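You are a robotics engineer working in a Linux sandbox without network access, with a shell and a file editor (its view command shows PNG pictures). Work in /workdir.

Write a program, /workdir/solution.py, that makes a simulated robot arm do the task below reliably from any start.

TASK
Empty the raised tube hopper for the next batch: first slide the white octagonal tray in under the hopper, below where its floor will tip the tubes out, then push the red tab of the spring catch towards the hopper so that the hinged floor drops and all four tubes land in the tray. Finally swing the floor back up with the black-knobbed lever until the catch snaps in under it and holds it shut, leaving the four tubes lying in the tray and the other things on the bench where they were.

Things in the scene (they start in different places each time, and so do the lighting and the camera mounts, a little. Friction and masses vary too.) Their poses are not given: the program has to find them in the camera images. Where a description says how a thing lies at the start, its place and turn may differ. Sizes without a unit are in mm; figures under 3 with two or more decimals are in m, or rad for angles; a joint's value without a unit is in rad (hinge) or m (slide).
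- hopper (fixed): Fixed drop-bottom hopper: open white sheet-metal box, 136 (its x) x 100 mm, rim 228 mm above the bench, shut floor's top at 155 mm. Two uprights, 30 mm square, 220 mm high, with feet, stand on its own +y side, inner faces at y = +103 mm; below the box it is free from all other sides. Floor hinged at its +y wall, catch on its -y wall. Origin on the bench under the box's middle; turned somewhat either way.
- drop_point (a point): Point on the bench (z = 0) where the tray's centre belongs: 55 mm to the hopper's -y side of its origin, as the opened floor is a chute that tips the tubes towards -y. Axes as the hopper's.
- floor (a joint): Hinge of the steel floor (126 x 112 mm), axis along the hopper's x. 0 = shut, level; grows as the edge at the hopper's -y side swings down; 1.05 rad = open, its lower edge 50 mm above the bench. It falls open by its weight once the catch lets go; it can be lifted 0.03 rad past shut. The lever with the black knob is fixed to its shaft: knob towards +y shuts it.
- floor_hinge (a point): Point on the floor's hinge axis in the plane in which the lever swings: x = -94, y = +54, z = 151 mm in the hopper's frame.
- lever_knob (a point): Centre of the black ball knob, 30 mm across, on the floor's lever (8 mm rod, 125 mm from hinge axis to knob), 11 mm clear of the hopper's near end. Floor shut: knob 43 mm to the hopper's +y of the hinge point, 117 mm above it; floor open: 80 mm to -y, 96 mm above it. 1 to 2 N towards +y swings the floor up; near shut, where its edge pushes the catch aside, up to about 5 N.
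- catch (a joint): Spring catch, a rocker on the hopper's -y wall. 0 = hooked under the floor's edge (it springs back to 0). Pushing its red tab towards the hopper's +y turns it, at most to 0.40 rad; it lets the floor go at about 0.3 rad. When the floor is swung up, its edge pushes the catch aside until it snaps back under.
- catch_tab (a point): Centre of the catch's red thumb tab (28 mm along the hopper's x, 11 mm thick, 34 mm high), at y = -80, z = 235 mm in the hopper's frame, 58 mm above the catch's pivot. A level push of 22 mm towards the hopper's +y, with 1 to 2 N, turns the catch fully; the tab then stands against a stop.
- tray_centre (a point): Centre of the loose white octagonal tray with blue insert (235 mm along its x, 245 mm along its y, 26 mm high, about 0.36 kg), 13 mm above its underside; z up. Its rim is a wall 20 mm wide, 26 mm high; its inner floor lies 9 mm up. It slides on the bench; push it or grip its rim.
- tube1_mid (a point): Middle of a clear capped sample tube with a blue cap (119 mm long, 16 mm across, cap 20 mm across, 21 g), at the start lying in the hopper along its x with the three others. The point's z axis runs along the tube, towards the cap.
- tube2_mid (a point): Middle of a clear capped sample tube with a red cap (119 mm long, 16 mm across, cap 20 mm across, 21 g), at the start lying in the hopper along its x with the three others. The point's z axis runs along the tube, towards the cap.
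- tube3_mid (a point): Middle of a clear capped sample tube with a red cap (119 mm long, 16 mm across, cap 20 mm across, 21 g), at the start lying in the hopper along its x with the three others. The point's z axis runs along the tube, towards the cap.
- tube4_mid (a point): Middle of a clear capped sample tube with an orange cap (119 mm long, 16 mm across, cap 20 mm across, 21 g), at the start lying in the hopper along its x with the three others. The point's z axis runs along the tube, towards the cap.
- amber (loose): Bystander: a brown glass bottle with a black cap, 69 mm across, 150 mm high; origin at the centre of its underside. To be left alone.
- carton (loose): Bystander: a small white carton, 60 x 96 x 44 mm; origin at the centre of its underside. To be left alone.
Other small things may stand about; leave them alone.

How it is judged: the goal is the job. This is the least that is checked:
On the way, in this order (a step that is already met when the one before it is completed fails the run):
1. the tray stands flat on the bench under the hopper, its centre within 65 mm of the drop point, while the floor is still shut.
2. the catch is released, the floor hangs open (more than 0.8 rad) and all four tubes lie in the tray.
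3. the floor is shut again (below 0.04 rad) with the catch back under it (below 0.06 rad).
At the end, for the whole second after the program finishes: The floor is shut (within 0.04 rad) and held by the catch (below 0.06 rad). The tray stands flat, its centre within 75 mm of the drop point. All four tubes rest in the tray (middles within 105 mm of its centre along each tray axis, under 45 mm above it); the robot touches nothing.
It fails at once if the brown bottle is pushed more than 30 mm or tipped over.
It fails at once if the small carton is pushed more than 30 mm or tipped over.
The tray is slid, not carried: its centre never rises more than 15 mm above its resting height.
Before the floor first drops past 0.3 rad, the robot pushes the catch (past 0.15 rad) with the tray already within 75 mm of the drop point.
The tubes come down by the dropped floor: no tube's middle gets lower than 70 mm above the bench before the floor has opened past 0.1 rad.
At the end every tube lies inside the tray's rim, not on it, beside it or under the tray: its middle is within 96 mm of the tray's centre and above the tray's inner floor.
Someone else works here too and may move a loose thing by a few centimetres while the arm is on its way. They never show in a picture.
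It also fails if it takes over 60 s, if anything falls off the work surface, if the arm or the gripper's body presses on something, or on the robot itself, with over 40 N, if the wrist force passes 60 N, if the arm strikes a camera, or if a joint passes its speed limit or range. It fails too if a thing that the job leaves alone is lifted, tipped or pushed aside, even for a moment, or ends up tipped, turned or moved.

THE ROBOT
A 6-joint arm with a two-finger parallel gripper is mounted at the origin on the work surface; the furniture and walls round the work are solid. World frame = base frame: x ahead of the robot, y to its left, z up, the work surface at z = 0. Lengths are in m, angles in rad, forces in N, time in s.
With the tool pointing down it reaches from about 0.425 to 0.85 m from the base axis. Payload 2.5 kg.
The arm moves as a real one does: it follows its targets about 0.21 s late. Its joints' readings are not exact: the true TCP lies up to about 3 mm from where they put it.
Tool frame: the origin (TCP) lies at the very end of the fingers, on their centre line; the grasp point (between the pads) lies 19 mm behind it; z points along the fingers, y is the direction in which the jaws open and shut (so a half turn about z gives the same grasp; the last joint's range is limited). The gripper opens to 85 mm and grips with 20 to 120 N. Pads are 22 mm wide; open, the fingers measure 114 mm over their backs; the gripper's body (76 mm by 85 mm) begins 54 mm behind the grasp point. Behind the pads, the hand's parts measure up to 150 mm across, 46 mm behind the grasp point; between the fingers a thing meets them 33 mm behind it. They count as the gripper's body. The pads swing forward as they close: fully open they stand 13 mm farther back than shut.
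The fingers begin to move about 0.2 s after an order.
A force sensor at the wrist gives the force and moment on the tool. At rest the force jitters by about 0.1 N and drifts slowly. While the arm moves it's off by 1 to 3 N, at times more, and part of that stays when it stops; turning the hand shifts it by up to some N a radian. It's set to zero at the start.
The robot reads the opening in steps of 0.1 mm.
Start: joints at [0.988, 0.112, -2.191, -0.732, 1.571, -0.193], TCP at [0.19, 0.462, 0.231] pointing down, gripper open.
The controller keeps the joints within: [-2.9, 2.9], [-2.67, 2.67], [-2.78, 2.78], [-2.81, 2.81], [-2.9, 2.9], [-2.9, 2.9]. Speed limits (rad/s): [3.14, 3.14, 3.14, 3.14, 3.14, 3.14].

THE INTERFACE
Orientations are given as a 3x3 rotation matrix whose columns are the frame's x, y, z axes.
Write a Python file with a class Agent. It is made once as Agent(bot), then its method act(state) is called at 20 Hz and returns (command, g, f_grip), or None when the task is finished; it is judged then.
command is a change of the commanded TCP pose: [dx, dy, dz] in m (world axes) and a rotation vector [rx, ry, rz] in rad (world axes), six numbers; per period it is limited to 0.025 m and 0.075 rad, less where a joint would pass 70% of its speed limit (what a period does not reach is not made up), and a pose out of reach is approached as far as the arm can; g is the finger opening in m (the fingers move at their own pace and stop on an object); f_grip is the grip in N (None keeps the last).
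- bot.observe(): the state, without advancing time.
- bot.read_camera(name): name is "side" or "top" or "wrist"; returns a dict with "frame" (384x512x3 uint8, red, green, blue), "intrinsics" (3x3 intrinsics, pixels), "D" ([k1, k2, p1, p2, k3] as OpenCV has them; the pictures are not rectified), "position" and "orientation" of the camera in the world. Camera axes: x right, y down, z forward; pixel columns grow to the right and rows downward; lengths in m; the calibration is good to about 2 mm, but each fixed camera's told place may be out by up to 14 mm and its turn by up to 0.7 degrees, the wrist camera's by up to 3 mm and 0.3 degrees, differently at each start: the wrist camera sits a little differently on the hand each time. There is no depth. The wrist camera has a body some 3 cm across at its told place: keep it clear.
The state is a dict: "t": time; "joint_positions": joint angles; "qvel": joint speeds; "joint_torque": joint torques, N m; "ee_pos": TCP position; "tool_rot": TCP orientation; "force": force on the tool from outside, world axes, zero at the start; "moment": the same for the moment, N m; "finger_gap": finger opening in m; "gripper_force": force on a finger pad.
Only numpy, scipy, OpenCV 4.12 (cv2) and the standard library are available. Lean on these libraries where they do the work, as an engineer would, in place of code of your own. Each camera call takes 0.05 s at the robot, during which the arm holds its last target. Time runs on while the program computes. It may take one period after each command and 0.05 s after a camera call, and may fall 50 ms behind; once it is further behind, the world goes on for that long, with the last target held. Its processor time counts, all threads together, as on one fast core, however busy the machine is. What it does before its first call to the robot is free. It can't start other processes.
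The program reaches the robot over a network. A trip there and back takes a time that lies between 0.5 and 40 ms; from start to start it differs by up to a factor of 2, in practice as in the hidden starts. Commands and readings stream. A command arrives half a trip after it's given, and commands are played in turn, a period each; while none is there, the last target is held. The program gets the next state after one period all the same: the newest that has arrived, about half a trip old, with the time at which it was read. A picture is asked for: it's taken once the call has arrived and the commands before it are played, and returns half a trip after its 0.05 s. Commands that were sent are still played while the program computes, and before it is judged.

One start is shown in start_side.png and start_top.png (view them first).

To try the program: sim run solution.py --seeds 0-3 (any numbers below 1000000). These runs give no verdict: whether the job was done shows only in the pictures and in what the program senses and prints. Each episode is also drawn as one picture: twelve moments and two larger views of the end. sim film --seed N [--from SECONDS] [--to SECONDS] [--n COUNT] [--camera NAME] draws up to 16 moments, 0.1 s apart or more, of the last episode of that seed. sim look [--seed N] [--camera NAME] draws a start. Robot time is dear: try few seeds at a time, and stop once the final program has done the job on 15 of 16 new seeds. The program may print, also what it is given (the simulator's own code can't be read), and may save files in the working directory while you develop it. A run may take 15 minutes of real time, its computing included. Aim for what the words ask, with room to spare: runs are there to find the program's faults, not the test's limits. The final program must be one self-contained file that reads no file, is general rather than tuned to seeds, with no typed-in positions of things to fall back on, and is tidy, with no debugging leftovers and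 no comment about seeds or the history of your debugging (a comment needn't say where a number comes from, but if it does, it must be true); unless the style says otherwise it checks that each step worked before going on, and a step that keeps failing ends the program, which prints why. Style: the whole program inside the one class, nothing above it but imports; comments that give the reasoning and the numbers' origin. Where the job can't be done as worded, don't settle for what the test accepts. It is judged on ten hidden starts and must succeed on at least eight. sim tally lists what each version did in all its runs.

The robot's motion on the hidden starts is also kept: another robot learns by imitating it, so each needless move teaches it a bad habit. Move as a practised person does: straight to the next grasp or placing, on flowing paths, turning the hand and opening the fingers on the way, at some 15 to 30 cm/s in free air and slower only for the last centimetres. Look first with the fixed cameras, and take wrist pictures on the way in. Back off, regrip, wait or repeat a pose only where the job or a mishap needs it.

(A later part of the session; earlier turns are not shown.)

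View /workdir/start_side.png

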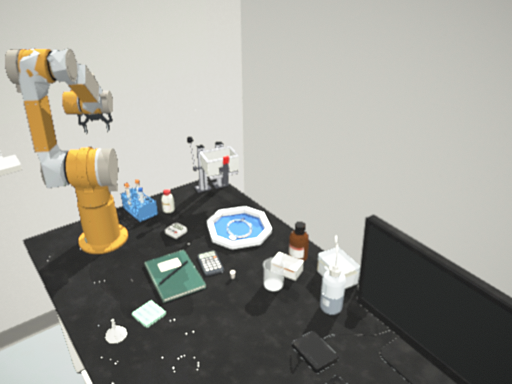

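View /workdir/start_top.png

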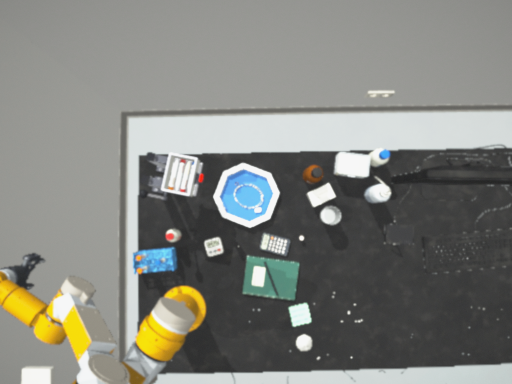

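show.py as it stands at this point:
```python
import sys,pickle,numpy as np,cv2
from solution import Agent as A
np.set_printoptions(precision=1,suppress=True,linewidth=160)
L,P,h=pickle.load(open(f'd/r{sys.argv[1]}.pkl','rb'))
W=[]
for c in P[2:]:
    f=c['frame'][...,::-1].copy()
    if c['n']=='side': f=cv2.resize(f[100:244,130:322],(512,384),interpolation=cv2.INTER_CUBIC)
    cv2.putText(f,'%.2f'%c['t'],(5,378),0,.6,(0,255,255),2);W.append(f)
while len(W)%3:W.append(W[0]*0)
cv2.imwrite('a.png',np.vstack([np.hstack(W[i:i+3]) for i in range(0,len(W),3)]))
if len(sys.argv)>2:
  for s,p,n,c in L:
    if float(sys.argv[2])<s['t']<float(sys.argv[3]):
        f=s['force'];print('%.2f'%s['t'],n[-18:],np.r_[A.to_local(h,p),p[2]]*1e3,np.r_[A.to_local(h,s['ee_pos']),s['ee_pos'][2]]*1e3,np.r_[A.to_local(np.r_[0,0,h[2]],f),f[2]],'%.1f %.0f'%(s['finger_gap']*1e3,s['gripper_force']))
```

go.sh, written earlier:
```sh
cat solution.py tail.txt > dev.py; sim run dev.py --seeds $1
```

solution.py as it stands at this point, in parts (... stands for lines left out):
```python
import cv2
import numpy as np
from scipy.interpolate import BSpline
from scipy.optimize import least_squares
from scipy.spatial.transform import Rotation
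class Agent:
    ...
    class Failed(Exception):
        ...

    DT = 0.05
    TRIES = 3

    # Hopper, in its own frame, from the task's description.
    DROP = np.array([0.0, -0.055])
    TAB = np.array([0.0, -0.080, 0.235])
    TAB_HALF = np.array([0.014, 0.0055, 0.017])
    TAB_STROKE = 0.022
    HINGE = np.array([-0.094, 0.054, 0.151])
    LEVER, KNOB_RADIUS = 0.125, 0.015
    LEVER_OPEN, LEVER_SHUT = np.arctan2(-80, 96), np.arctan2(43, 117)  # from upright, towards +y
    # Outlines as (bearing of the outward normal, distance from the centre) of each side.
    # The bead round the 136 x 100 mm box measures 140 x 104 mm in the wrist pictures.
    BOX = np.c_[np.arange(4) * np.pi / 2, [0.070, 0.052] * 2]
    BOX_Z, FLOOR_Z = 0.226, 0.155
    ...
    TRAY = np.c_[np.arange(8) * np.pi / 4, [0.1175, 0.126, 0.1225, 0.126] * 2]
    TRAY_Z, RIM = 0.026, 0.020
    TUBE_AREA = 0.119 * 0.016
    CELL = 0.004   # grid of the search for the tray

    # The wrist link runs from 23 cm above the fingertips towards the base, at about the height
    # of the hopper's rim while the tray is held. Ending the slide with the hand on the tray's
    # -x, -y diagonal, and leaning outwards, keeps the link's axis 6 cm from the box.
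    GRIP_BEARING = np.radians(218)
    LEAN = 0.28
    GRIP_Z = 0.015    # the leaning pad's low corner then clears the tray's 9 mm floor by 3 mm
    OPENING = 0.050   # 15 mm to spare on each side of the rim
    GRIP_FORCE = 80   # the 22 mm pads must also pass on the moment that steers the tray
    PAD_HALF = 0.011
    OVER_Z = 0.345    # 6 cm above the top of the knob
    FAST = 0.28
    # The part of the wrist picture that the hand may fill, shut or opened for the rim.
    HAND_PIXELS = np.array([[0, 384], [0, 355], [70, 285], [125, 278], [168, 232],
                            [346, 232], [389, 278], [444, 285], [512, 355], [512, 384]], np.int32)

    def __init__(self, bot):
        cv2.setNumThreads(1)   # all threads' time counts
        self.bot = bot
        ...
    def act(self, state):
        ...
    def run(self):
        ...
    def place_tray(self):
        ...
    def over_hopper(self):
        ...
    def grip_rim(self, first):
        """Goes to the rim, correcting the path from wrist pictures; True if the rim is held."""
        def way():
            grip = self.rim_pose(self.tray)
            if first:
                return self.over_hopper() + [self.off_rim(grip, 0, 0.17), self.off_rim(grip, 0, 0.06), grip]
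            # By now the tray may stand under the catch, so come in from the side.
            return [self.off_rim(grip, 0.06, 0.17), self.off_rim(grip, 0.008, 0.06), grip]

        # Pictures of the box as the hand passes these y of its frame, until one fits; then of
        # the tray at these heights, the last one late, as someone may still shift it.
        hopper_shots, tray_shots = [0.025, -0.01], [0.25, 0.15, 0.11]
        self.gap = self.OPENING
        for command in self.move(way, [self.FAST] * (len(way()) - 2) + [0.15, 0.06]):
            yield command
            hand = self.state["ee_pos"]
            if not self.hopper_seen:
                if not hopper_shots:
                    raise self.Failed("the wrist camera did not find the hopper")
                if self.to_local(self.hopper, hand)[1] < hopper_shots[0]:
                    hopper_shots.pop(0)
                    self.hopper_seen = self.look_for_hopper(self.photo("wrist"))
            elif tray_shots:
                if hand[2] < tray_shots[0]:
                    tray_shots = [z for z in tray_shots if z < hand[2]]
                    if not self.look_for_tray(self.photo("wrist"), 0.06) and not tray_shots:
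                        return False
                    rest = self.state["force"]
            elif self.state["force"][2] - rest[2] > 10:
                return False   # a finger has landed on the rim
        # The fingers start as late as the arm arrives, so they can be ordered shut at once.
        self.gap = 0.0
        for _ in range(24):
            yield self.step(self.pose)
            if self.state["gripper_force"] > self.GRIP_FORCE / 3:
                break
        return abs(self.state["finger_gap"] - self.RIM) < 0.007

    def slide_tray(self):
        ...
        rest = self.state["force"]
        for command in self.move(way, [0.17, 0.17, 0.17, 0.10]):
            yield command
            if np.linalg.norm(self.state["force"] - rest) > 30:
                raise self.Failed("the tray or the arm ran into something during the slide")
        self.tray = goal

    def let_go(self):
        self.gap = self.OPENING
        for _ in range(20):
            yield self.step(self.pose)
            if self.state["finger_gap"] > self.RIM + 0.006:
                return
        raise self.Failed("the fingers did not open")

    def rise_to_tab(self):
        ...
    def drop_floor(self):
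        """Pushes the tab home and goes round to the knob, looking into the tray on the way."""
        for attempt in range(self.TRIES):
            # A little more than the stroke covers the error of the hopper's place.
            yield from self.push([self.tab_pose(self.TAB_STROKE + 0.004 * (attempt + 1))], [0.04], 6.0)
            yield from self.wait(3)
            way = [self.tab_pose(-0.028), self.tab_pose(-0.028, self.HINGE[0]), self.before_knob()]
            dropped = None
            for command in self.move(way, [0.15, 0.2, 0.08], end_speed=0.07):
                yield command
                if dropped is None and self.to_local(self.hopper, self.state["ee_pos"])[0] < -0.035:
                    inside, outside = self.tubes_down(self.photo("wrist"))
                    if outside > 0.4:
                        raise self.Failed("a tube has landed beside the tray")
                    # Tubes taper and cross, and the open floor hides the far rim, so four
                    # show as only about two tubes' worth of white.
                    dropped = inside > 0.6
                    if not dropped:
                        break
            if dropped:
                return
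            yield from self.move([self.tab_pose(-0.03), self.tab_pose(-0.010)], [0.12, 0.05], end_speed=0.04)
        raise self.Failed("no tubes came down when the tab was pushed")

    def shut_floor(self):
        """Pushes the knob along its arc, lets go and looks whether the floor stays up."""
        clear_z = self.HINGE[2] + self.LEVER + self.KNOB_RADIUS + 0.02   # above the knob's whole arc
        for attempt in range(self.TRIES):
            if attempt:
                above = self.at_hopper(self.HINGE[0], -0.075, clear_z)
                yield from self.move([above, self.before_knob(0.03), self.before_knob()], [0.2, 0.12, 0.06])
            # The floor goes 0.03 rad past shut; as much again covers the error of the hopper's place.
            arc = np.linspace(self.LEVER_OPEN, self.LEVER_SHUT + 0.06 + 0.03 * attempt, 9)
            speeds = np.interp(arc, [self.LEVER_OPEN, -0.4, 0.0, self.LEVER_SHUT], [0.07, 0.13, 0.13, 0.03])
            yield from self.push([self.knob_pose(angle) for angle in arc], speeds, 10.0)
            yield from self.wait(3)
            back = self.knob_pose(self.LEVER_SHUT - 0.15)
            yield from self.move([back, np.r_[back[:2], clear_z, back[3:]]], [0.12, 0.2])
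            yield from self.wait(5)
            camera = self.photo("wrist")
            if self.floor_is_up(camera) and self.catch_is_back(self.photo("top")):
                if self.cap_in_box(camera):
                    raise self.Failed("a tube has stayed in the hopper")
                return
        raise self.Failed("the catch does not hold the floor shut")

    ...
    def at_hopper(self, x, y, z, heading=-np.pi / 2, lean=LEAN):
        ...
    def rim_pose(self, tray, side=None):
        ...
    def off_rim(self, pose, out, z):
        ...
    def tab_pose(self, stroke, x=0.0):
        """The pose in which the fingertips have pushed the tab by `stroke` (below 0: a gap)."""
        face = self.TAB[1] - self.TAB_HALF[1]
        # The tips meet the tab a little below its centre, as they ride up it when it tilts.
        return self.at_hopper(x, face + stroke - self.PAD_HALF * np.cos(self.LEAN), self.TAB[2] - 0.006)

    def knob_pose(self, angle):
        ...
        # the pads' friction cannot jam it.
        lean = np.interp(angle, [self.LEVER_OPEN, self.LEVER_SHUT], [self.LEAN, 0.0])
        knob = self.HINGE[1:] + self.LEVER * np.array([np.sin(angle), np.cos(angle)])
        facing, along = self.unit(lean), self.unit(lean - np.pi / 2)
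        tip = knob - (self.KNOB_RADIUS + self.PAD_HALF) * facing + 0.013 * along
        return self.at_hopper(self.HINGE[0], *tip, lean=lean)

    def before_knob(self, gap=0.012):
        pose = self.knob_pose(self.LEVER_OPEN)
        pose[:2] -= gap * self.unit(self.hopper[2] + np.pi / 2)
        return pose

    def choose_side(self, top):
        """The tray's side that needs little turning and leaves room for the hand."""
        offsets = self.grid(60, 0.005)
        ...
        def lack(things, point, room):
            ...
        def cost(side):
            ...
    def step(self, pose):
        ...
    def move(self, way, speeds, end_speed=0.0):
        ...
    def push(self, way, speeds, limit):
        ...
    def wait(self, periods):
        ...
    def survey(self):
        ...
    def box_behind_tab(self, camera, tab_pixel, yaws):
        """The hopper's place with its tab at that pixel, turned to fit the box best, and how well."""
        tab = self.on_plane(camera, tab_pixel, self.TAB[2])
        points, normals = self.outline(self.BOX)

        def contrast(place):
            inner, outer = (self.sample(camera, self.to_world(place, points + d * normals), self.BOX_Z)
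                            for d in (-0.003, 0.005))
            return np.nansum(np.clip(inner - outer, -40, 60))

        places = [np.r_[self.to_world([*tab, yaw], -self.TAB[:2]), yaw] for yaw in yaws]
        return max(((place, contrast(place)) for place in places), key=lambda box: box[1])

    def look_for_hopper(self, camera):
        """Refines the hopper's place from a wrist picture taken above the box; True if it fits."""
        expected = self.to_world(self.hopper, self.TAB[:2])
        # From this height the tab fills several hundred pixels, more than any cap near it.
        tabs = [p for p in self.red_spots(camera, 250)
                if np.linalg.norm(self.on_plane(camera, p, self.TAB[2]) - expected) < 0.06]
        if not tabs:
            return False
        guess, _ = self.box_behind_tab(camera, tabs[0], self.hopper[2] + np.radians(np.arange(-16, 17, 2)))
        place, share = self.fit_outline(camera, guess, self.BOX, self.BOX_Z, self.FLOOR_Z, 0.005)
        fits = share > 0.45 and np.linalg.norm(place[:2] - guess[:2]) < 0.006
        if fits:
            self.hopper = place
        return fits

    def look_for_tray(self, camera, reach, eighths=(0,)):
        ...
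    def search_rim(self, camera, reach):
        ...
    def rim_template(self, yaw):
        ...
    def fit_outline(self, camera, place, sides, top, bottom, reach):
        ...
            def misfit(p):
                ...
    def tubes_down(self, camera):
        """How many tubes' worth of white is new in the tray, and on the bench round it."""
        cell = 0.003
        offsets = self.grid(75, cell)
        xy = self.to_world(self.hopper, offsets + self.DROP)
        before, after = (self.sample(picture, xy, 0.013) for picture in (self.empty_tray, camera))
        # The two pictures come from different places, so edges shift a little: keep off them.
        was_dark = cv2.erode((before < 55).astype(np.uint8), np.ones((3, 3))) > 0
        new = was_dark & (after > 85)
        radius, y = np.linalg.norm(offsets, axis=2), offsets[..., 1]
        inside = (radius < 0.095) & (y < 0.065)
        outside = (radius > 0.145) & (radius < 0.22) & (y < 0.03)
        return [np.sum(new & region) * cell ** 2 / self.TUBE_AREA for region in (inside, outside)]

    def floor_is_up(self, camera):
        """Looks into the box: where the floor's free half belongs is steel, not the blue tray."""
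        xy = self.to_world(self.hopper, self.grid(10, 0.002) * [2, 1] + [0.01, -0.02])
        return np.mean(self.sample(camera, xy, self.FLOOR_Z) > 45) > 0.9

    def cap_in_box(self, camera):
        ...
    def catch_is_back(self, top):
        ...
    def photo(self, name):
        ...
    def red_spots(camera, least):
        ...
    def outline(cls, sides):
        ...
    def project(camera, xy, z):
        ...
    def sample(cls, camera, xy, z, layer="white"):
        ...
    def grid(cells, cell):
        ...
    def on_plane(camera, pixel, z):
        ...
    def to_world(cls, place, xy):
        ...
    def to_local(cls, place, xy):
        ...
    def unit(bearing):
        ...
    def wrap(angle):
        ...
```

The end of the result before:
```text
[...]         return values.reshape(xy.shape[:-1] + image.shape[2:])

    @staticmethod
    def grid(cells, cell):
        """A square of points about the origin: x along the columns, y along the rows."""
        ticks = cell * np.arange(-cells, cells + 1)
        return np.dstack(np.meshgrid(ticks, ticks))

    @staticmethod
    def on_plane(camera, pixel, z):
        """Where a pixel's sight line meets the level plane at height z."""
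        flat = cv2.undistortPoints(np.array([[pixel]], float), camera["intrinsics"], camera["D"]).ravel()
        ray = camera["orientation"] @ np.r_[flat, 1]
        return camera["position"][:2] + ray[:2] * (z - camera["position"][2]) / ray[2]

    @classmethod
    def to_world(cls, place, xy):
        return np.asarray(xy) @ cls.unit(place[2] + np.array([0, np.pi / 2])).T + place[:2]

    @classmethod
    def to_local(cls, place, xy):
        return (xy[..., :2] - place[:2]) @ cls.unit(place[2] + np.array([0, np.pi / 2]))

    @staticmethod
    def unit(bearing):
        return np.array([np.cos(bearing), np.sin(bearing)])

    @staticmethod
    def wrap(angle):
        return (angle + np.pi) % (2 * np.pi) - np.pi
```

```bash
cd /workdir; python3 - <<'E'
exec(open('ed.py').read())
sub("        tab = self.on_plane(camera, tab_pixel, self.TAB[2])\n","        # Seen from above, the tab's upper end looks largest, which lifts its apparent centre.\n        tab = self.on_plane(camera, tab_pixel, self.TAB[2] + 0.005)\n")
sub("self.FLOOR_Z, 0.005)","self.FLOOR_Z, 0.006)")
sub("guess[:2]) < 0.006","guess[:2]) < 0.007")
sub("[0.025, -0.01], [","[0.02, -0.01, -0.04], [")
sub('''            yield from self.push([self.tab_pose(self.TAB_STROKE + 0.004 * (attempt + 1))], [0.04], 6.0)
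''','''            # The catch takes 2 N and the moving arm misreads 3 N, so more than 6 N is the stop.
            home = self.tab_pose(self.TAB_STROKE + 0.004 * (attempt + 1))
            yield from self.push([home], [0.04], 6 + 3 * attempt)
''')
sub("            yield from self.push([self.knob_pose(angle) for angle in arc], speeds, 10.0)","            # Twice the 5 N that pushing the catch aside may take is the floor's stop.\n            yield from self.push([self.knob_pose(angle) for angle in arc], speeds, 10 + 4 * attempt)")
sub("keeps the link's axis 6 cm from the box","keeps the link's axis some 7 cm from the box")
sub('''    TAB_HALF = np.array([0.014, 0.0055, 0.017])
    TAB_STROKE = 0.022
''','''    TAB_THICKNESS, TAB_STROKE = 0.011, 0.022
''')
sub("self.TAB_HALF[1]","self.TAB_THICKNESS / 2")
sub("    FAST = 0.28\n","    FAST = 0.28       # m/s in free air\n")
sub("    def before_knob(self, gap=0.012):\n","    def before_knob(self, gap=0.012):\n        \"\"\"The pose a gap short of the knob when the floor hangs open.\"\"\"\n")
sub("    def let_go(self):\n","    def let_go(self):\n        \"\"\"Opens the fingers and waits only until they are off the rim.\"\"\"\n")
save()
E
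cat > fault.txt <<'E'
_B2=Agent
class Agent(_B2):
    n=0;off=0;sl=0
    def grip_rim(s,first):
        s.off=0.024 if first else 0
        r=yield from super().grip_rim(first);s.off=0;print('grip',r,s.state['t']);return r
    def rim_pose(s,t,side=None):
        p=super().rim_pose(t,side);return s.off_rim(p,s.off,p[2])
    def slide_tray(s):
        s.sl+=1
        if s.sl==1: s.DROP=_B2.DROP+[0.01,-.035]
        yield from super().slide_tray();s.DROP=_B2.DROP
    def push(s,way,sp,lim):
        s.n+=1
        if s.n==1: way=[s.tab_pose(.006)]
        if s.n==3: way,sp=way[:7],sp[:7]
        yield from super().push(way,sp,lim);print('push',s.n,s.state['t'])
E
cat solution.py tail.txt fault.txt > fault.py; sim run fault.py --seeds 20
```

```text
seed 20: ran (31.52 s)
  peaks (forces smoothed over 0.04 s; joint_speed as a share of its limit): {'wrist_N': 58.16, 'joint_speed': 0.3}; upsets: ['tray was moved 26 mm at 4.2 s']
  printed:
      t=0.00 z=0.230 tray True [ 0.4289 -0.2794  0.44  ] q=0.94 vs drop [-0.0586 -0.1615]
      t=3.22 hopper [ 0.5244 -0.0631 -0.1619] q=0.91 True eye [ 0.0305 -0.0067]
      t=4.38 z=0.243 tray True [ 0.4092 -0.251   0.4498] q=1.00 vs drop [-0.0834 -0.149 ]
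      t=4.93 z=0.146 tray True [ 0.4086 -0.2487  0.441 ] q=0.97 vs drop [-0.0844 -0.1468]
      t=5.14 z=0.107 tray True [ 0.4077 -0.2481  0.445 ] q=0.73 vs drop [-0.0854 -0.1464]
    grip False 6.1083
      t=7.46 z=0.159 tray True [ 0.4054 -0.255   0.4256] q=0.99 vs drop [-0.0866 -0.1536]
      t=8.03 z=0.147 tray True [ 0.406  -0.2554  0.4224] q=0.99 vs drop [-0.0859 -0.1539]
      t=8.28 z=0.109 tray True [ 0.4057 -0.2567  0.4228] q=0.70 vs drop [-0.086  -0.1553]
    grip True 9.4417
      t=12.79 z=0.178 tray True [ 0.5212 -0.1541 -0.2777] q=0.96 vs drop [ 0.0115 -0.0354]
      t=12.90 z=0.193 tray True [ 0.5212 -0.1545 -0.28  ] q=0.95 vs drop [ 0.0115 -0.0358]
      t=14.01 z=0.144 tray True [ 0.5209 -0.1527 -0.2817] q=0.98 vs drop [ 0.0109 -0.0341]
      t=14.22 z=0.109 tray True [ 0.5206 -0.1522 -0.2842] q=0.71 vs drop [ 0.0106 -0.0336]
    grip True 15.3917
      t=17.49 z=0.178 tray True [ 0.5187 -0.1192 -0.284 ] q=0.95 vs drop [ 0.0034 -0.0013]
    push 1 18.45
      tubes [0. 0.]
    push 2 21.3083
      tubes [1.8482 0.    ]
    push 3 24.1667
      floor False
    push 4 28.8333
      floor True
      catch True [-0.4225  0.1979]
    Done: tubes tipped into the tray, floor shut and caught.
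    log 9951 t=30.0
seed 20 drawn, picture: /workdir/pics/film_27_20.png
1 run
```

```bash
cd /workdir; python3 show.py 9951 5.4 6.7; python3 - <<'E'
exec(open('ed.py').read())
sub('''            grip = self.rim_pose(self.tray)
            if first:
                return self.over_hopper() + [self.off_rim(grip, 0, 0.17), self.off_rim(grip, 0, 0.06), grip]
            # By now the tray may stand under the catch, so come in from the side.
            return [self.off_rim(grip, 0.06, 0.17), self.off_rim(grip, 0.008, 0.06), grip]
''','''            grip = self.rim_pose(self.tray)
            if first:
                lead = self.over_hopper() + [self.off_rim(grip, 0, 0.17)]
            else:   # by now the tray may stand under the catch, so come in from the side
                lead = [self.off_rim(grip, 0.06, 0.17)]
            return lead + [self.off_rim(grip, 0, 0.06), self.off_rim(grip, 0, 0.032), grip]
''')
sub('''        for command in self.move(way, [self.FAST] * (len(way()) - 2) + [0.15, 0.06]):''','''        # The last 2 cm are slow enough to stop gently if a finger meets the top of the rim.
        for command in self.move(way, [self.FAST] * (len(way()) - 3) + [0.18, 0.03, 0.03]):''')
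sub('''            elif self.state["force"][2] - rest[2] > 10:
                return False   # a finger has landed on the rim
''','''            elif self.state["force"][2] - rest[2] > 7:   # a finger has landed on the rim
                yield self.step(self.pose + [0, 0, 0.02, 0, 0])
                return False
''')
sub('''        # The fingers start as late as the arm arrives, so they can be ordered shut at once.
        self.gap = 0.0
        for _ in range(24):
            yield self.step(self.pose)
''','''        # The fingers start as late as the arm arrives, so they can be ordered shut at once.
        self.gap = 0.0
        for _ in range(24):
            yield self.step(self.pose)
''')
save()
E
cat > fault.txt <<'E'
_B2=Agent
class Agent(_B2):
    off=0
    def grip_rim(s,first):
        s.off=0.024 if first else 0
        r=yield from super().grip_rim(first);s.off=0;print('grip',r,s.state['t'])
        if not first: raise s.Failed('end of test')
        return r
    def rim_pose(s,t,side=None):
        p=super().rim_pose(t,side);return s.off_rim(p,s.off,p[2])
E
cat solution.py tail.txt fault.txt > fault.py; sim run fault.py --seeds 20;  python3 show.py 9951 5.4 6.9
```

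```text
5.41 /grip_rim/grip_rim [-110.1 -339.3   39.6] [-107.3 -341.2   73.5] [ 4.7 -2.6 -0.6] 50.0 0
5.46 /grip_rim/grip_rim [-110.2 -339.3   34.5] [-107.6 -341.    67.4] [ 4.7 -2.1  0.1] 50.0 0
5.51 /grip_rim/grip_rim [-110.2 -339.2   29.9] [-108.  -340.7   61.1] [ 4.6 -2.1 -0.5] 50.0 0
5.56 /grip_rim/grip_rim [-110.3 -339.2   25.7] [-108.3 -340.4   55. ] [ 4.5 -1.5 -0.3] 50.0 0
5.61 /grip_rim/grip_rim [-110.3 -339.2   21.9] [-108.5 -340.3   49.2] [ 4.2 -2.  -0.1] 50.0 0
5.66 /grip_rim/grip_rim [-110.3 -339.2   18.5] [-108.6 -340.2   43.7] [ 4.1 -2.1 -0.1] 50.0 0
5.71 /grip_rim/grip_rim [-110.3 -339.2   16.4] [-108.7 -340.1   38.7] [ 3.4 -1.6 -0.6] 50.0 0
5.76 /grip_rim/grip_rim [-110.3 -339.2   15. ] [-108.8 -340.    33.9] [ 4.7 -1.8  0.6] 50.0 0
5.81 /grip_rim/grip_rim [-110.3 -339.2   15. ] [-109.1 -339.8   29.4] [ 4.9 -1.7 -1.5] 50.0 0
5.86 /grip_rim/grip_rim [-110.3 -339.2   15. ] [-109.3 -339.5   25.6] [ 1.7  3.4 20.1] 50.0 13
5.91 /grip_rim/grip_rim [-110.3 -339.2   15. ] [-107.2 -341.3   25.5] [ 2.8  2.  24.1] 50.0 12
5.96 /grip_rim/grip_rim [-110.3 -339.2   15. ] [-105.9 -342.4   25.2] [-0.5  5.6 38. ] 50.0 19
6.01 /grip_rim/grip_rim [-110.3 -339.2   15. ] [-104.9 -343.3   25.1] [-0.9  5.8 42.9] 50.0 22
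6.06 /grip_rim/grip_rim [-110.3 -339.2   15. ] [-103.  -343.4   25.6] [ 3.1  9.9 48.1] 45.6 24
6.11 place_tray/let_go [-110.3 -339.2   15. ] [-101.1 -344.    26.5] [ 5.  11.8 52.5] 38.2 27
6.16 place_tray/move [-110.3 -339.5   15.8] [-100.1 -344.8   27.2] [ 5.5 11.1 55.5] 30.7 28
6.21 place_tray/move [-110.5 -340.6   18. ] [ -99.5 -345.2   27.6] [ 6.3 11.  56.1] 23.1 28
6.26 place_tray/move [-110.8 -342.2   21.8] [ -99.2 -345.5   27.8] [ 6.8 11.2 55.4] 15.6 28
6.31 place_tray/move [-111.2 -344.5   27.2] [ -99.1 -345.6   27.9] [ 3.  13.2 60.5] 8.2 28
6.36 place_tray/move [-111.7 -347.2   33.9] [-100.  -348.1   28.3] [11.5 -6.8 35.5] 11.5 18
6.41 place_tray/move [-112.2 -350.    40.9] [-102.8 -349.8   28.4] [ 6.1 -9.6 29.1] 18.9 15
6.46 place_tray/move [-112.7 -352.8   47.9] [-105.3 -348.7   28.3] [ 5.6 -8.2 19.4] 26.4 10
6.51 place_tray/move [-113.2 -355.6   55.1] [-108.4 -346.3   28.2] [ 5.3 -3.6  3.5] 33.9 3
6.56 place_tray/move [-113.7 -358.4   62.4] [-111.7 -344.2   29. ] [ 4.  -1.9 -4. ] 41.3 0
6.61 place_tray/move [-114.3 -361.2   69.8] [-112.8 -345.4   33.4] [ 4.6 -0.8 -1.8] 48.7 0
6.66 place_tray/move [-114.8 -364.    77.3] [-112.4 -348.4   40.2] [ 4.7 -1.  -0.8] 50.0 0
seed 20: ran (10.86 s)
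  peaks (forces smoothed over 0.04 s; joint_speed as a share of its limit): {'wrist_N': 19.28, 'joint_speed': 0.2}; upsets: ['tray was moved 26 mm at 4.2 s']
  printed:
      t=0.00 z=0.230 tray True [ 0.4289 -0.2794  0.44  ] q=0.94 vs drop [-0.0586 -0.1615]
      t=3.22 hopper [ 0.5244 -0.0631 -0.1621] q=0.91 True eye [ 0.0306 -0.0078]
      t=4.38 z=0.242 tray True [ 0.4092 -0.2509  0.4485] q=1.00 vs drop [-0.0834 -0.149 ]
      t=4.93 z=0.143 tray True [ 0.4085 -0.2486  0.4416] q=0.96 vs drop [-0.0845 -0.1468]
      t=5.09 z=0.109 tray True [ 0.4076 -0.2482  0.4471] q=0.73 vs drop [-0.0854 -0.1465]
    grip False 6.0083
      t=7.21 z=0.160 tray True [ 0.407  -0.248   0.4582] q=0.99 vs drop [-0.0861 -0.1464]
      t=7.78 z=0.148 tray True [ 0.4079 -0.2484  0.4531] q=0.99 vs drop [-0.0851 -0.1467]
      t=8.03 z=0.108 tray True [ 0.4077 -0.2489  0.4533] q=0.74 vs drop [-0.0852 -0.1473]
    grip True 9.4417
    Stopped: end of test
    log 9951 t=9.4
seed 20 drawn, picture: /workdir/pics/film_28_20.png
1 run
5.41 /grip_rim/grip_rim [-109.8 -339.5   37.1] [-107.2 -341.4   68.3] [ 4.5 -2.6 -1. ] 50.0 0
5.46 /grip_rim/grip_rim [-109.9 -339.4   34.1] [-107.7 -340.9   61.6] [ 4.7 -1.9 -0.3] 50.0 0
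5.51 /grip_rim/grip_rim [-109.9 -339.4   31.5] [-108.2 -340.5   55.4] [ 4.6 -2.1 -0.8] 50.0 0
5.56 /grip_rim/grip_rim [-109.9 -339.4   29.2] [-108.4 -340.3   50.1] [ 4.5 -1.5 -0.6] 50.0 0
5.61 /grip_rim/grip_rim [-109.9 -339.4   27.1] [-108.5 -340.2   45.5] [ 4.4 -1.9 -0.3] 50.0 0
5.66 /grip_rim/grip_rim [-109.9 -339.4   25.1] [-108.7 -340.1   41.5] [ 4.2 -2.1 -0.3] 50.0 0
5.71 /grip_rim/grip_rim [-109.9 -339.4   23.4] [-108.9 -339.9   38. ] [ 3.6 -1.5 -0.7] 50.0 0
5.76 /grip_rim/grip_rim [-109.9 -339.4   21.7] [-109.1 -339.7   34.9] [ 4.6 -1.7  0.2] 50.0 0
5.81 /grip_rim/grip_rim [-109.9 -339.4   20.1] [-109.3 -339.6   32.2] [ 4.7 -1.7 -1.3] 50.0 0
5.86 /grip_rim/grip_rim [-109.9 -339.4   18.5] [-109.4 -339.5   29.8] [ 4.8 -1.  -0.8] 50.0 0
5.91 /grip_rim/grip_rim [-109.9 -339.4   17. ] [-109.4 -339.4   27.7] [ 5.1 -1.8 -1. ] 50.0 0
5.96 /grip_rim/grip_rim [-109.9 -339.4   37. ] [-109.4 -339.4   25.8] [ 2.4  0.2 10.7] 50.0 6
6.01 place_tray/let_go [-109.9 -339.4   37. ] [-108.  -340.4   25.7] [ 2.1  0.9 15.6] 50.0 8
6.06 place_tray/move [-110.1 -340.2   37.3] [-107.5 -340.8   25.5] [ 4.3 -0.4 17.9] 50.0 10
6.11 place_tray/move [-110.4 -342.2   38.9] [-108.4 -340.2   26.3] [ 6.  -2.7 -0.4] 50.0 1
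6.16 place_tray/move [-110.9 -344.9   42.3] [-110.  -338.5   27.9] [ 3.6 -0.6 -1.1] 50.0 0
6.21 place_tray/move [-111.5 -348.1   47.5] [-109.5 -338.6   31.4] [ 5.3 -1.5  0.1] 50.0 0
6.26 place_tray/move [-112.1 -351.7   54.1] [-109.4 -339.4   34.5] [ 5.3 -1.5  0.3] 50.0 0
6.31 place_tray/move [-112.7 -355.1   61.1] [-110.  -339.6   36.7] [ 4.8 -0.6 -0.6] 50.0 0
6.36 place_tray/move [-113.3 -358.5   68.3] [-110.7 -341.1   39.7] [ 4.3 -1.1 -1. ] 50.0 0
6.41 place_tray/move [-113.9 -361.8   75.7] [-111.2 -343.7   43.9] [ 4.5 -1.5 -1.3] 50.0 0
6.46 place_tray/move [-114.5 -365.    83.3] [-111.5 -346.9   49.3] [ 5.  -2.7 -1. ] 50.0 0
6.51 place_tray/move [-115.1 -368.2   91. ] [-111.8 -350.2   55.4] [ 5.  -1.5 -1.7] 50.0 0
6.56 place_tray/move [-115.7 -371.5   98.9] [-112.3 -353.4   61.8] [ 4.8 -3.2 -2.6] 50.0 0
6.61 place_tray/move [-116.2 -374.7  107. ] [-112.9 -356.6   68.6] [ 5.  -1.4 -0.8] 50.0 0
6.66 place_tray/move [-116.8 -377.9  115.2] [-113.4 -359.9   75.6] [ 4.6 -0.9 -0.9] 50.0 0
6.71 place_tray/move [-117.4 -381.1  123.6] [-113.9 -363.1   83. ] [ 3.6 -1.  -1.1] 50.0 0
6.76 place_tray/move [-118.  -384.4  132.2] [-114.5 -366.3   90.6] [ 4.3 -0.8 -1.1] 50.0 0
6.81 place_tray/move [-118.5 -387.7  140.9] [-115.1 -369.5   98.4] [ 5.1 -1.3 -1.4] 50.0 0
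6.86 place_tray/move [-119.1 -390.9  149.6] [-115.7 -372.7  106.3] [ 4.8 -2.3 -0.1] 50.0 0
```

```bash
cd /workdir; python3 - <<'E'
exec(open('ed.py').read())
sub('''            elif self.state["force"][2] - rest[2] > 7:   # a finger has landed on the rim
                yield self.step(self.pose + [0, 0, 0.02, 0, 0])
                return False
''','''            elif (yield from self.recoil_if_landed(rest)):
                return False
''')
sub('''            yield self.step(self.pose)
            if self.state["gripper_force"] > self.GRIP_FORCE / 3:
                break
        return abs(self.state["finger_gap"] - self.RIM) < 0.007
''','''            yield self.step(self.pose)
            if (yield from self.recoil_if_landed(rest)):
                return False
            if self.state["gripper_force"] > self.GRIP_FORCE / 3:
                break
        return abs(self.state["finger_gap"] - self.RIM) < 0.007

    def recoil_if_landed(self, rest):
        """Lifts the hand at once and returns True if an open finger has come down on the rim."""
        landed = self.state["finger_gap"] > 2 * self.RIM and self.state["force"][2] - rest[2] > 7
        if landed:
            self.gap = self.OPENING
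            yield self.step(self.pose + [0, 0, 0.02, 0, 0])
        return landed
''')
save()
E
sim run solution.py --seeds 100-107 | tee f1.txt
```

```text
seed 100: ran (17.09 s)
  peaks (forces smoothed over 0.04 s; joint_speed as a share of its limit): {'wrist_N': 8.75, 'joint_speed': 0.21}
  printed:
    Done: tubes tipped into the tray, floor shut and caught.
seed 101: ran (17.38 s, 0.16 s of it while the program computed)
  peaks (forces smoothed over 0.04 s; joint_speed as a share of its limit): {'wrist_N': 7.43, 'joint_speed': 0.21}
  printed:
    Done: tubes tipped into the tray, floor shut and caught.
seed 102: ran (17.06 s)
  peaks (forces smoothed over 0.04 s; joint_speed as a share of its limit): {'wrist_N': 9.85, 'joint_speed': 0.24}; upsets: ['tray was moved 26 mm at 4.4 s']
  printed:
    Done: tubes tipped into the tray, floor shut and caught.
seed 103: ran (17.64 s, 0.15 s of it while the program computed)
  peaks (forces smoothed over 0.04 s; joint_speed as a share of its limit): {'wrist_N': 8.32, 'joint_speed': 0.2}; upsets: ['tray was moved 18 mm at 4.3 s']
  printed:
    Done: tubes tipped into the tray, floor shut and caught.
seed 104: ran (17.27 s, 0.07 s of it while the program computed)
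  peaks (forces smoothed over 0.04 s; joint_speed as a share of its limit): {'wrist_N': 9.46, 'joint_speed': 0.21}
  printed:
    Done: tubes tipped into the tray, floor shut and caught.
seed 105: ran (17.27 s, 0.19 s of it while the program computed)
  peaks (forces smoothed over 0.04 s; joint_speed as a share of its limit): {'wrist_N': 6.14, 'joint_speed': 0.21}; upsets: ['tray was moved 29 mm at 4.8 s']
  printed:
    Done: tubes tipped into the tray, floor shut and caught.
seed 106: ran (23.51 s)
  peaks (forces smoothed over 0.04 s; joint_speed as a share of its limit): {'wrist_N': 22.95, 'joint_speed': 0.21}
  printed:
    Done: tubes tipped into the tray, floor shut and caught.
seed 107: ran (18.11 s, 0.07 s of it while the program computed)
  peaks (forces smoothed over 0.04 s; joint_speed as a share of its limit): {'wrist_N': 7.99, 'joint_speed': 0.21}
  printed:
    Done: tubes tipped into the tray, floor shut and caught.
seed 100 drawn, picture: /workdir/pics/film_36_100.png
seed 101 drawn, picture: /workdir/pics/film_36_101.png
seed 102 drawn, picture: /workdir/pics/film_36_102.png
seed 103 drawn, picture: /workdir/pics/film_36_103.png
seed 104 drawn, picture: /workdir/pics/film_36_104.png
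seed 105 drawn, picture: /workdir/pics/film_36_105.png
seed 106 drawn, picture: /workdir/pics/film_36_106.png
seed 107 drawn, picture: /workdir/pics/film_36_107.png
8 run
```

```bash
cd /workdir; sed -i 's/VERB=0/VERB=1/' tail.txt; sh go.sh 106; sed -i 's/VERB=1/VERB=0/' tail.txt
```

View /workdir/pics/film_36_106.png

```text
seed 106: ran (23.63 s)
  peaks (forces smoothed over 0.04 s; joint_speed as a share of its limit): {'wrist_N': 22.95, 'joint_speed': 0.21}
  printed:
      t=0.00 z=0.230 tray True [ 0.4872 -0.2823  1.7608] q=0.92 vs drop [ 0.0067 -0.1949]
    t=0.00 place_tray/grip_rim gap 0.0853
      t=3.12 hopper [ 0.5206 -0.025  -0.1475] q=0.98 True eye [ 0.0331 -0.005 ]
      t=4.28 z=0.247 tray True [ 0.4887 -0.276   1.7765] q=1.00 vs drop [ 0.0053 -0.198 ]
      t=4.90 z=0.141 tray True [ 0.4872 -0.2742  1.7761] q=0.98 vs drop [ 0.0036 -0.1964]
      t=5.07 z=0.107 tray True [ 0.486  -0.2737  1.7753] q=0.81 vs drop [ 0.0023 -0.1961]
    t=6.48 place_tray/slide_tray gap 0.0176
    t=8.38 place_tray/let_go gap 0.0176
    t=8.68 place_tray/rise_to_tab gap 0.0297
      t=10.03 z=0.179 tray True [ 0.514  -0.081   1.2989] q=0.88 vs drop [ 0.0017 -0.0014]
    t=10.55 drop_floor/push gap 0.0000
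    t=11.50 drop_floor/wait gap -0.0000
    t=11.65 drop_floor gap -0.0000
      tubes [0.5956 0.    ]
    t=12.45 drop_floor/move gap 0.0000
    t=13.41 drop_floor/push gap 0.0000
    t=14.46 drop_floor/wait gap -0.0000
    t=14.61 drop_floor gap -0.0000
      tubes [0.5956 0.    ]
    t=15.41 drop_floor/move gap 0.0000
    t=16.32 drop_floor/push gap 0.0000
    t=17.48 drop_floor/wait gap -0.0000
    t=17.62 drop_floor gap -0.0000
      tubes [0.6098 0.    ]
    t=19.03 shut_floor/push gap 0.0000
    t=20.98 shut_floor/wait gap -0.0000
    t=21.13 shut_floor/move gap -0.0000
    t=21.83 shut_floor/wait gap 0.0000
      floor True
      catch True [-0.2368 -0.1579]
    Done: tubes tipped into the tray, floor shut and caught.
    t=22.08  gap 0.0000
    log 5747 t=22.1
seed 106 drawn, picture: /workdir/pics/film_37_106.png
1 run
```

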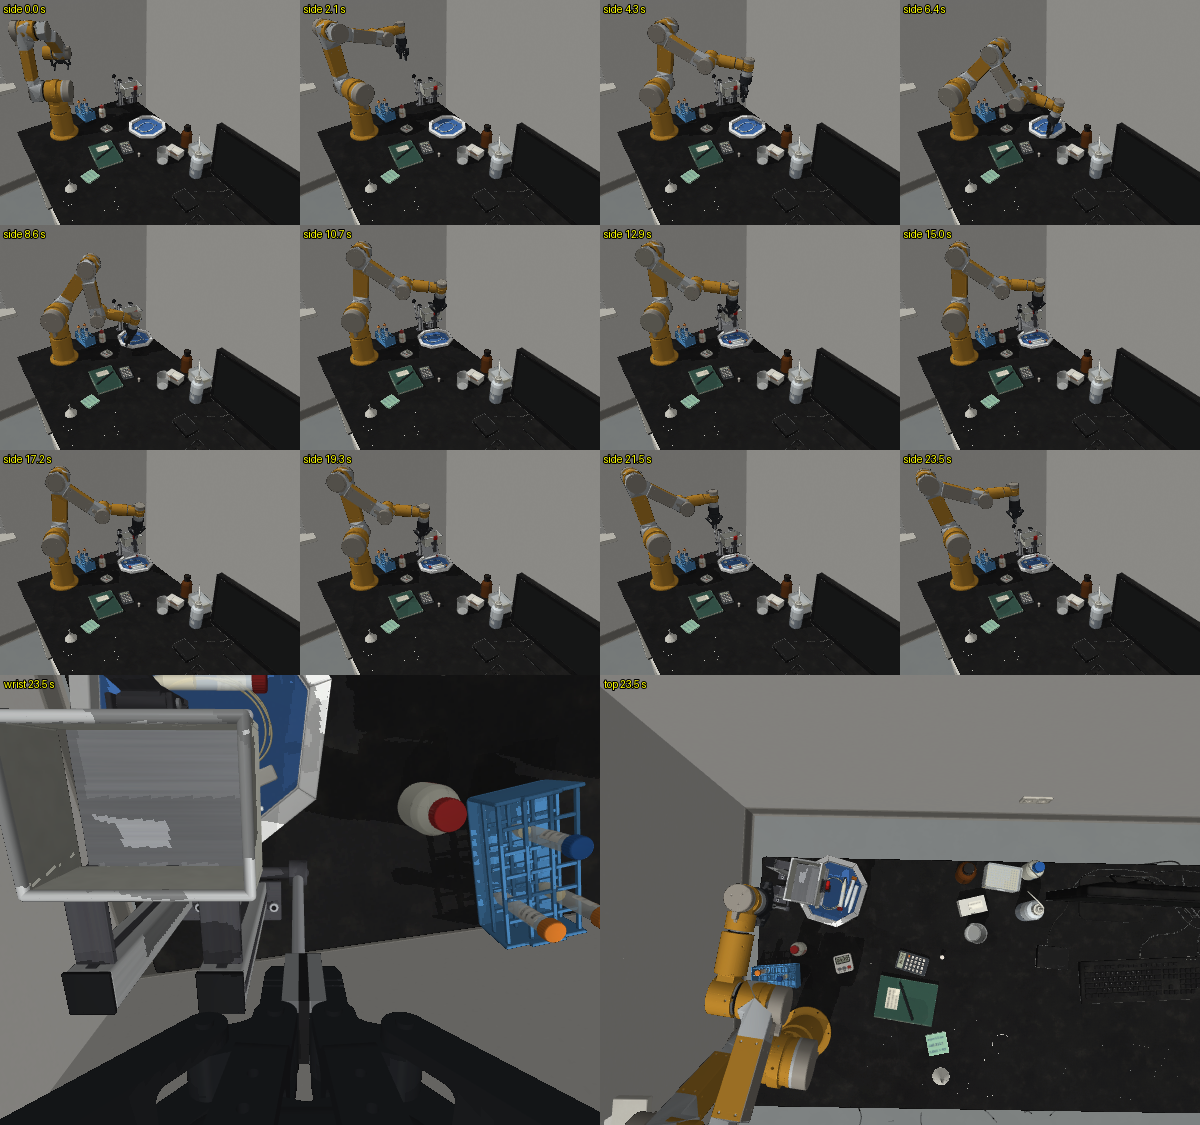

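```bash
cd /workdir; cat > dbg3.py <<'E'
import numpy as np,pickle,glob,cv2
from solution import Agent
np.set_printoptions(precision=2,suppress=True,linewidth=150)
class B:
    def read_camera(s,n):return s.c
a=Agent(B())
def ph(c): a.bot.c=c;return a.photo(c['n'])
O=[]
for f in sorted(glob.glob('d/r*.pkl')):
    L,P,h=pickle.load(open(f,'rb'));W=[c for c in P if c['n']=='wrist'];a.hopper=h
    bef=[c for c in W if 'rise_to' in (c['ph'] or '')];aft=[c for c in W if c['ph']=='drop_floor']
    if not aft: continue
    a.empty_tray=ph(bef[-1]);c=dict(aft[0]);r=a.tubes_down(ph(c))
    c['frame']=c['frame'].copy();p=a.project(c,a.to_world(h,np.array([[-.09,-.195],[-.17,-.11]])),.008).astype(int);cv2.line(c['frame'],tuple(p[0].tolist()),tuple(p[1].tolist()),(110,110,110),15)
    r2=a.tubes_down(ph(c))
    xy=a.to_world(h,a.grid(10,.002)*[2,1]+[.01,-.02])
    print(f,np.array(r),'stray',np.array(r2),'floor',a.floor_is_up(ph(W[-1])),np.percentile(a.sample(ph(W[-1]),xy,.155),[2,10]),a.cap_in_box(ph(W[-1])))
    if '5747' in f: cv2.imwrite('a.png',np.hstack([bef[-1]['frame'],aft[0]['frame'],W[-1]['frame']])[...,::-1]);print(bef[-1]['frame'][80:200:15,240],aft[0]['frame'][60:160:5,220])
E
python3 dbg3.py
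```

View /workdir/a.png

```text
d/r5747.pkl [0.6 0. ] stray [0.6  0.12] floor True [186.42 188.95] False
[[ 63  62  64]
 [ 75  74  77]
 [255 255 255]
 [255 255 255]
 [128 177 242]
 [124 173 241]
 [117 169 240]
 [248 242 225]] [[251 251 251]
 [200 208 225]
 [ 95 140 215]
 [140 149 164]
 [242 244 245]
 [250 251 251]
 [233 236 239]
 [133 144 163]
 [241 243 244]
 [250 251 252]
 [222 228 234]
 [209 201 178]
 [209 211 212]
 [238 242 245]
 [238 244 248]
 [101 144 217]
 [101 145 216]
 [100 144 216]
 [ 99 143 216]
 [ 93 136 208]]
d/r6087.pkl [1.93 0.  ] stray [1.93 0.94] floor True [139.68 146.85] False
d/r6583.pkl [2.11 0.  ] stray [2.11 0.93] floor True [152.21 155.08] False
d/r6785.pkl [1.6 0. ] stray [1.6  0.47] floor True [124.18 130.86] False
d/r6797.pkl [1.45 0.06] stray [1.45 1.  ] floor True [194.04 200.82] False
d/r6965.pkl [1.75 0.  ] stray [1.75 0.95] floor True [132.48 136.53] False
d/r7195.pkl [1.99 0.  ] stray [1.99 0.95] floor True [124.14 132.71] False
d/r7718.pkl [1.73 0.  ] stray [1.73 0.94] floor True [119.17 152.06] False
d/r8250.pkl [1.48 0.  ] stray [1.48 0.95] floor True [122.83 126.83] False
d/r8535.pkl [1.94 0.  ] stray [1.94 0.94] floor True [205.1  216.82] False
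d/r9292.pkl [2.03 0.  ] stray [2.03 0.93] floor True [136.63 142.14] False
```

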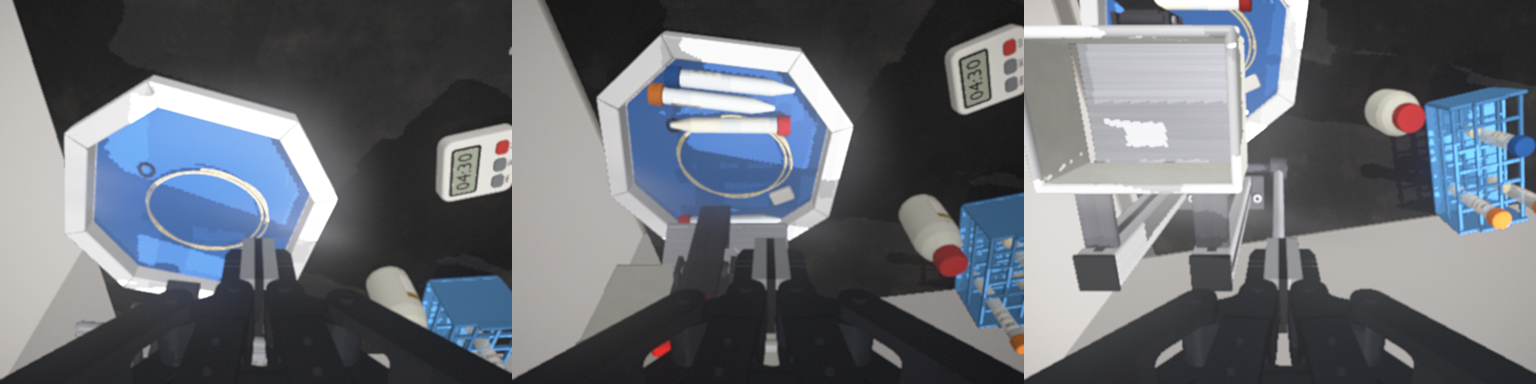

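```bash
cd /workdir; python3 - <<'E'
exec(open('ed.py').read())
rep("        # The two pictures come from","        return [np.sum(new",'''        # The two pictures differ in exposure and viewpoint: ask for a large rise, away from edges.
        nearby = cv2.dilate(np.nan_to_num(before, nan=255), np.ones((3, 3)))
        new = after > 1.5 * nearby + 50
        radius, y = np.linalg.norm(offsets, axis=2), offsets[..., 1]
        inside = (radius < 0.095) & (y < 0.065)
        # The bench may end just beyond the hopper, and what lies below it shifts between the views.
        on_bench = xy[..., 0] < self.hopper[0] + 0.03
        outside = (radius > 0.145) & (radius < 0.22) & (y < 0.03) & on_bench
''')
sub("inside > 0.6","inside > 0.5")
sub('''        return np.mean(self.sample(camera, xy, self.FLOOR_Z) > 45) > 0.9
''','''        r, _, b = self.sample(camera, xy, self.FLOOR_Z, "frame").T
        return np.mean((r > 0.75 * b) & (r > 45)) > 0.9
''')
save()
E
sed -i 's/(110,110,110)/(170,170,170)/' dbg3.py; python3 dbg3.py | grep pkl; python3 - <<'E'
import pickle,numpy as np,sys
sys.path.insert(0,'/workdir')
from solution import Agent
import glob
class B:
    def read_camera(s,n):return s.c
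a=Agent(B())
for f in sorted(glob.glob('/workdir/d/r*.pkl')):
    L,P,h=pickle.load(open(f,'rb'));W=[c for c in P if c['n']=='wrist']
    if 'shut' not in (W[-1]['ph'] or ''): continue
    xy=a.to_world(h,a.grid(20,.002)*[1.4,1]);print(f[-9:],'max colour in empty box',np.nanmax(np.ptp(a.sample(W[-1],xy,.165,'frame'),axis=2)).round())
E
```

```text
d/r5747.pkl [1.86 0.  ] stray [1.86 0.88] floor True [186.42 188.95] False
d/r6087.pkl [2.02 0.  ] stray [2.02 0.95] floor True [139.68 146.85] False
d/r6583.pkl [2.19 0.  ] stray [2.19 0.95] floor True [152.21 155.08] False
d/r6785.pkl [2.09 0.  ] stray [2.09 0.93] floor True [124.18 130.86] False
d/r6797.pkl [1.63 0.  ] stray [1.63 0.97] floor True [194.04 200.82] False
d/r6965.pkl [1.79 0.  ] stray [1.79 0.96] floor True [132.48 136.53] False
d/r7195.pkl [1.95 0.  ] stray [1.95 0.96] floor True [124.14 132.71] False
d/r7718.pkl [1.74 0.  ] stray [1.74 0.94] floor True [119.17 152.06] False
d/r8250.pkl [1.41 0.  ] stray [1.41 0.95] floor True [122.83 126.83] False
d/r8535.pkl [2.04 0.  ] stray [2.04 0.96] floor True [205.1  216.82] False
d/r9292.pkl [2.12 0.  ] stray [2.12 0.96] floor True [136.63 142.14] False
r5747.pkl max colour in empty box 9.0
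r6087.pkl max colour in empty box 9.0
r6583.pkl max colour in empty box 13.0
r6785.pkl max colour in empty box 6.0
r6797.pkl max colour in empty box 11.0
r6965.pkl max colour in empty box 10.0
r7195.pkl max colour in empty box 6.0
r7718.pkl max colour in empty box 5.0
r8250.pkl max colour in empty box 7.0
r8535.pkl max colour in empty box 12.0
r9292.pkl max colour in empty box 11.0
r9863.pkl max colour in empty box 8.0
```

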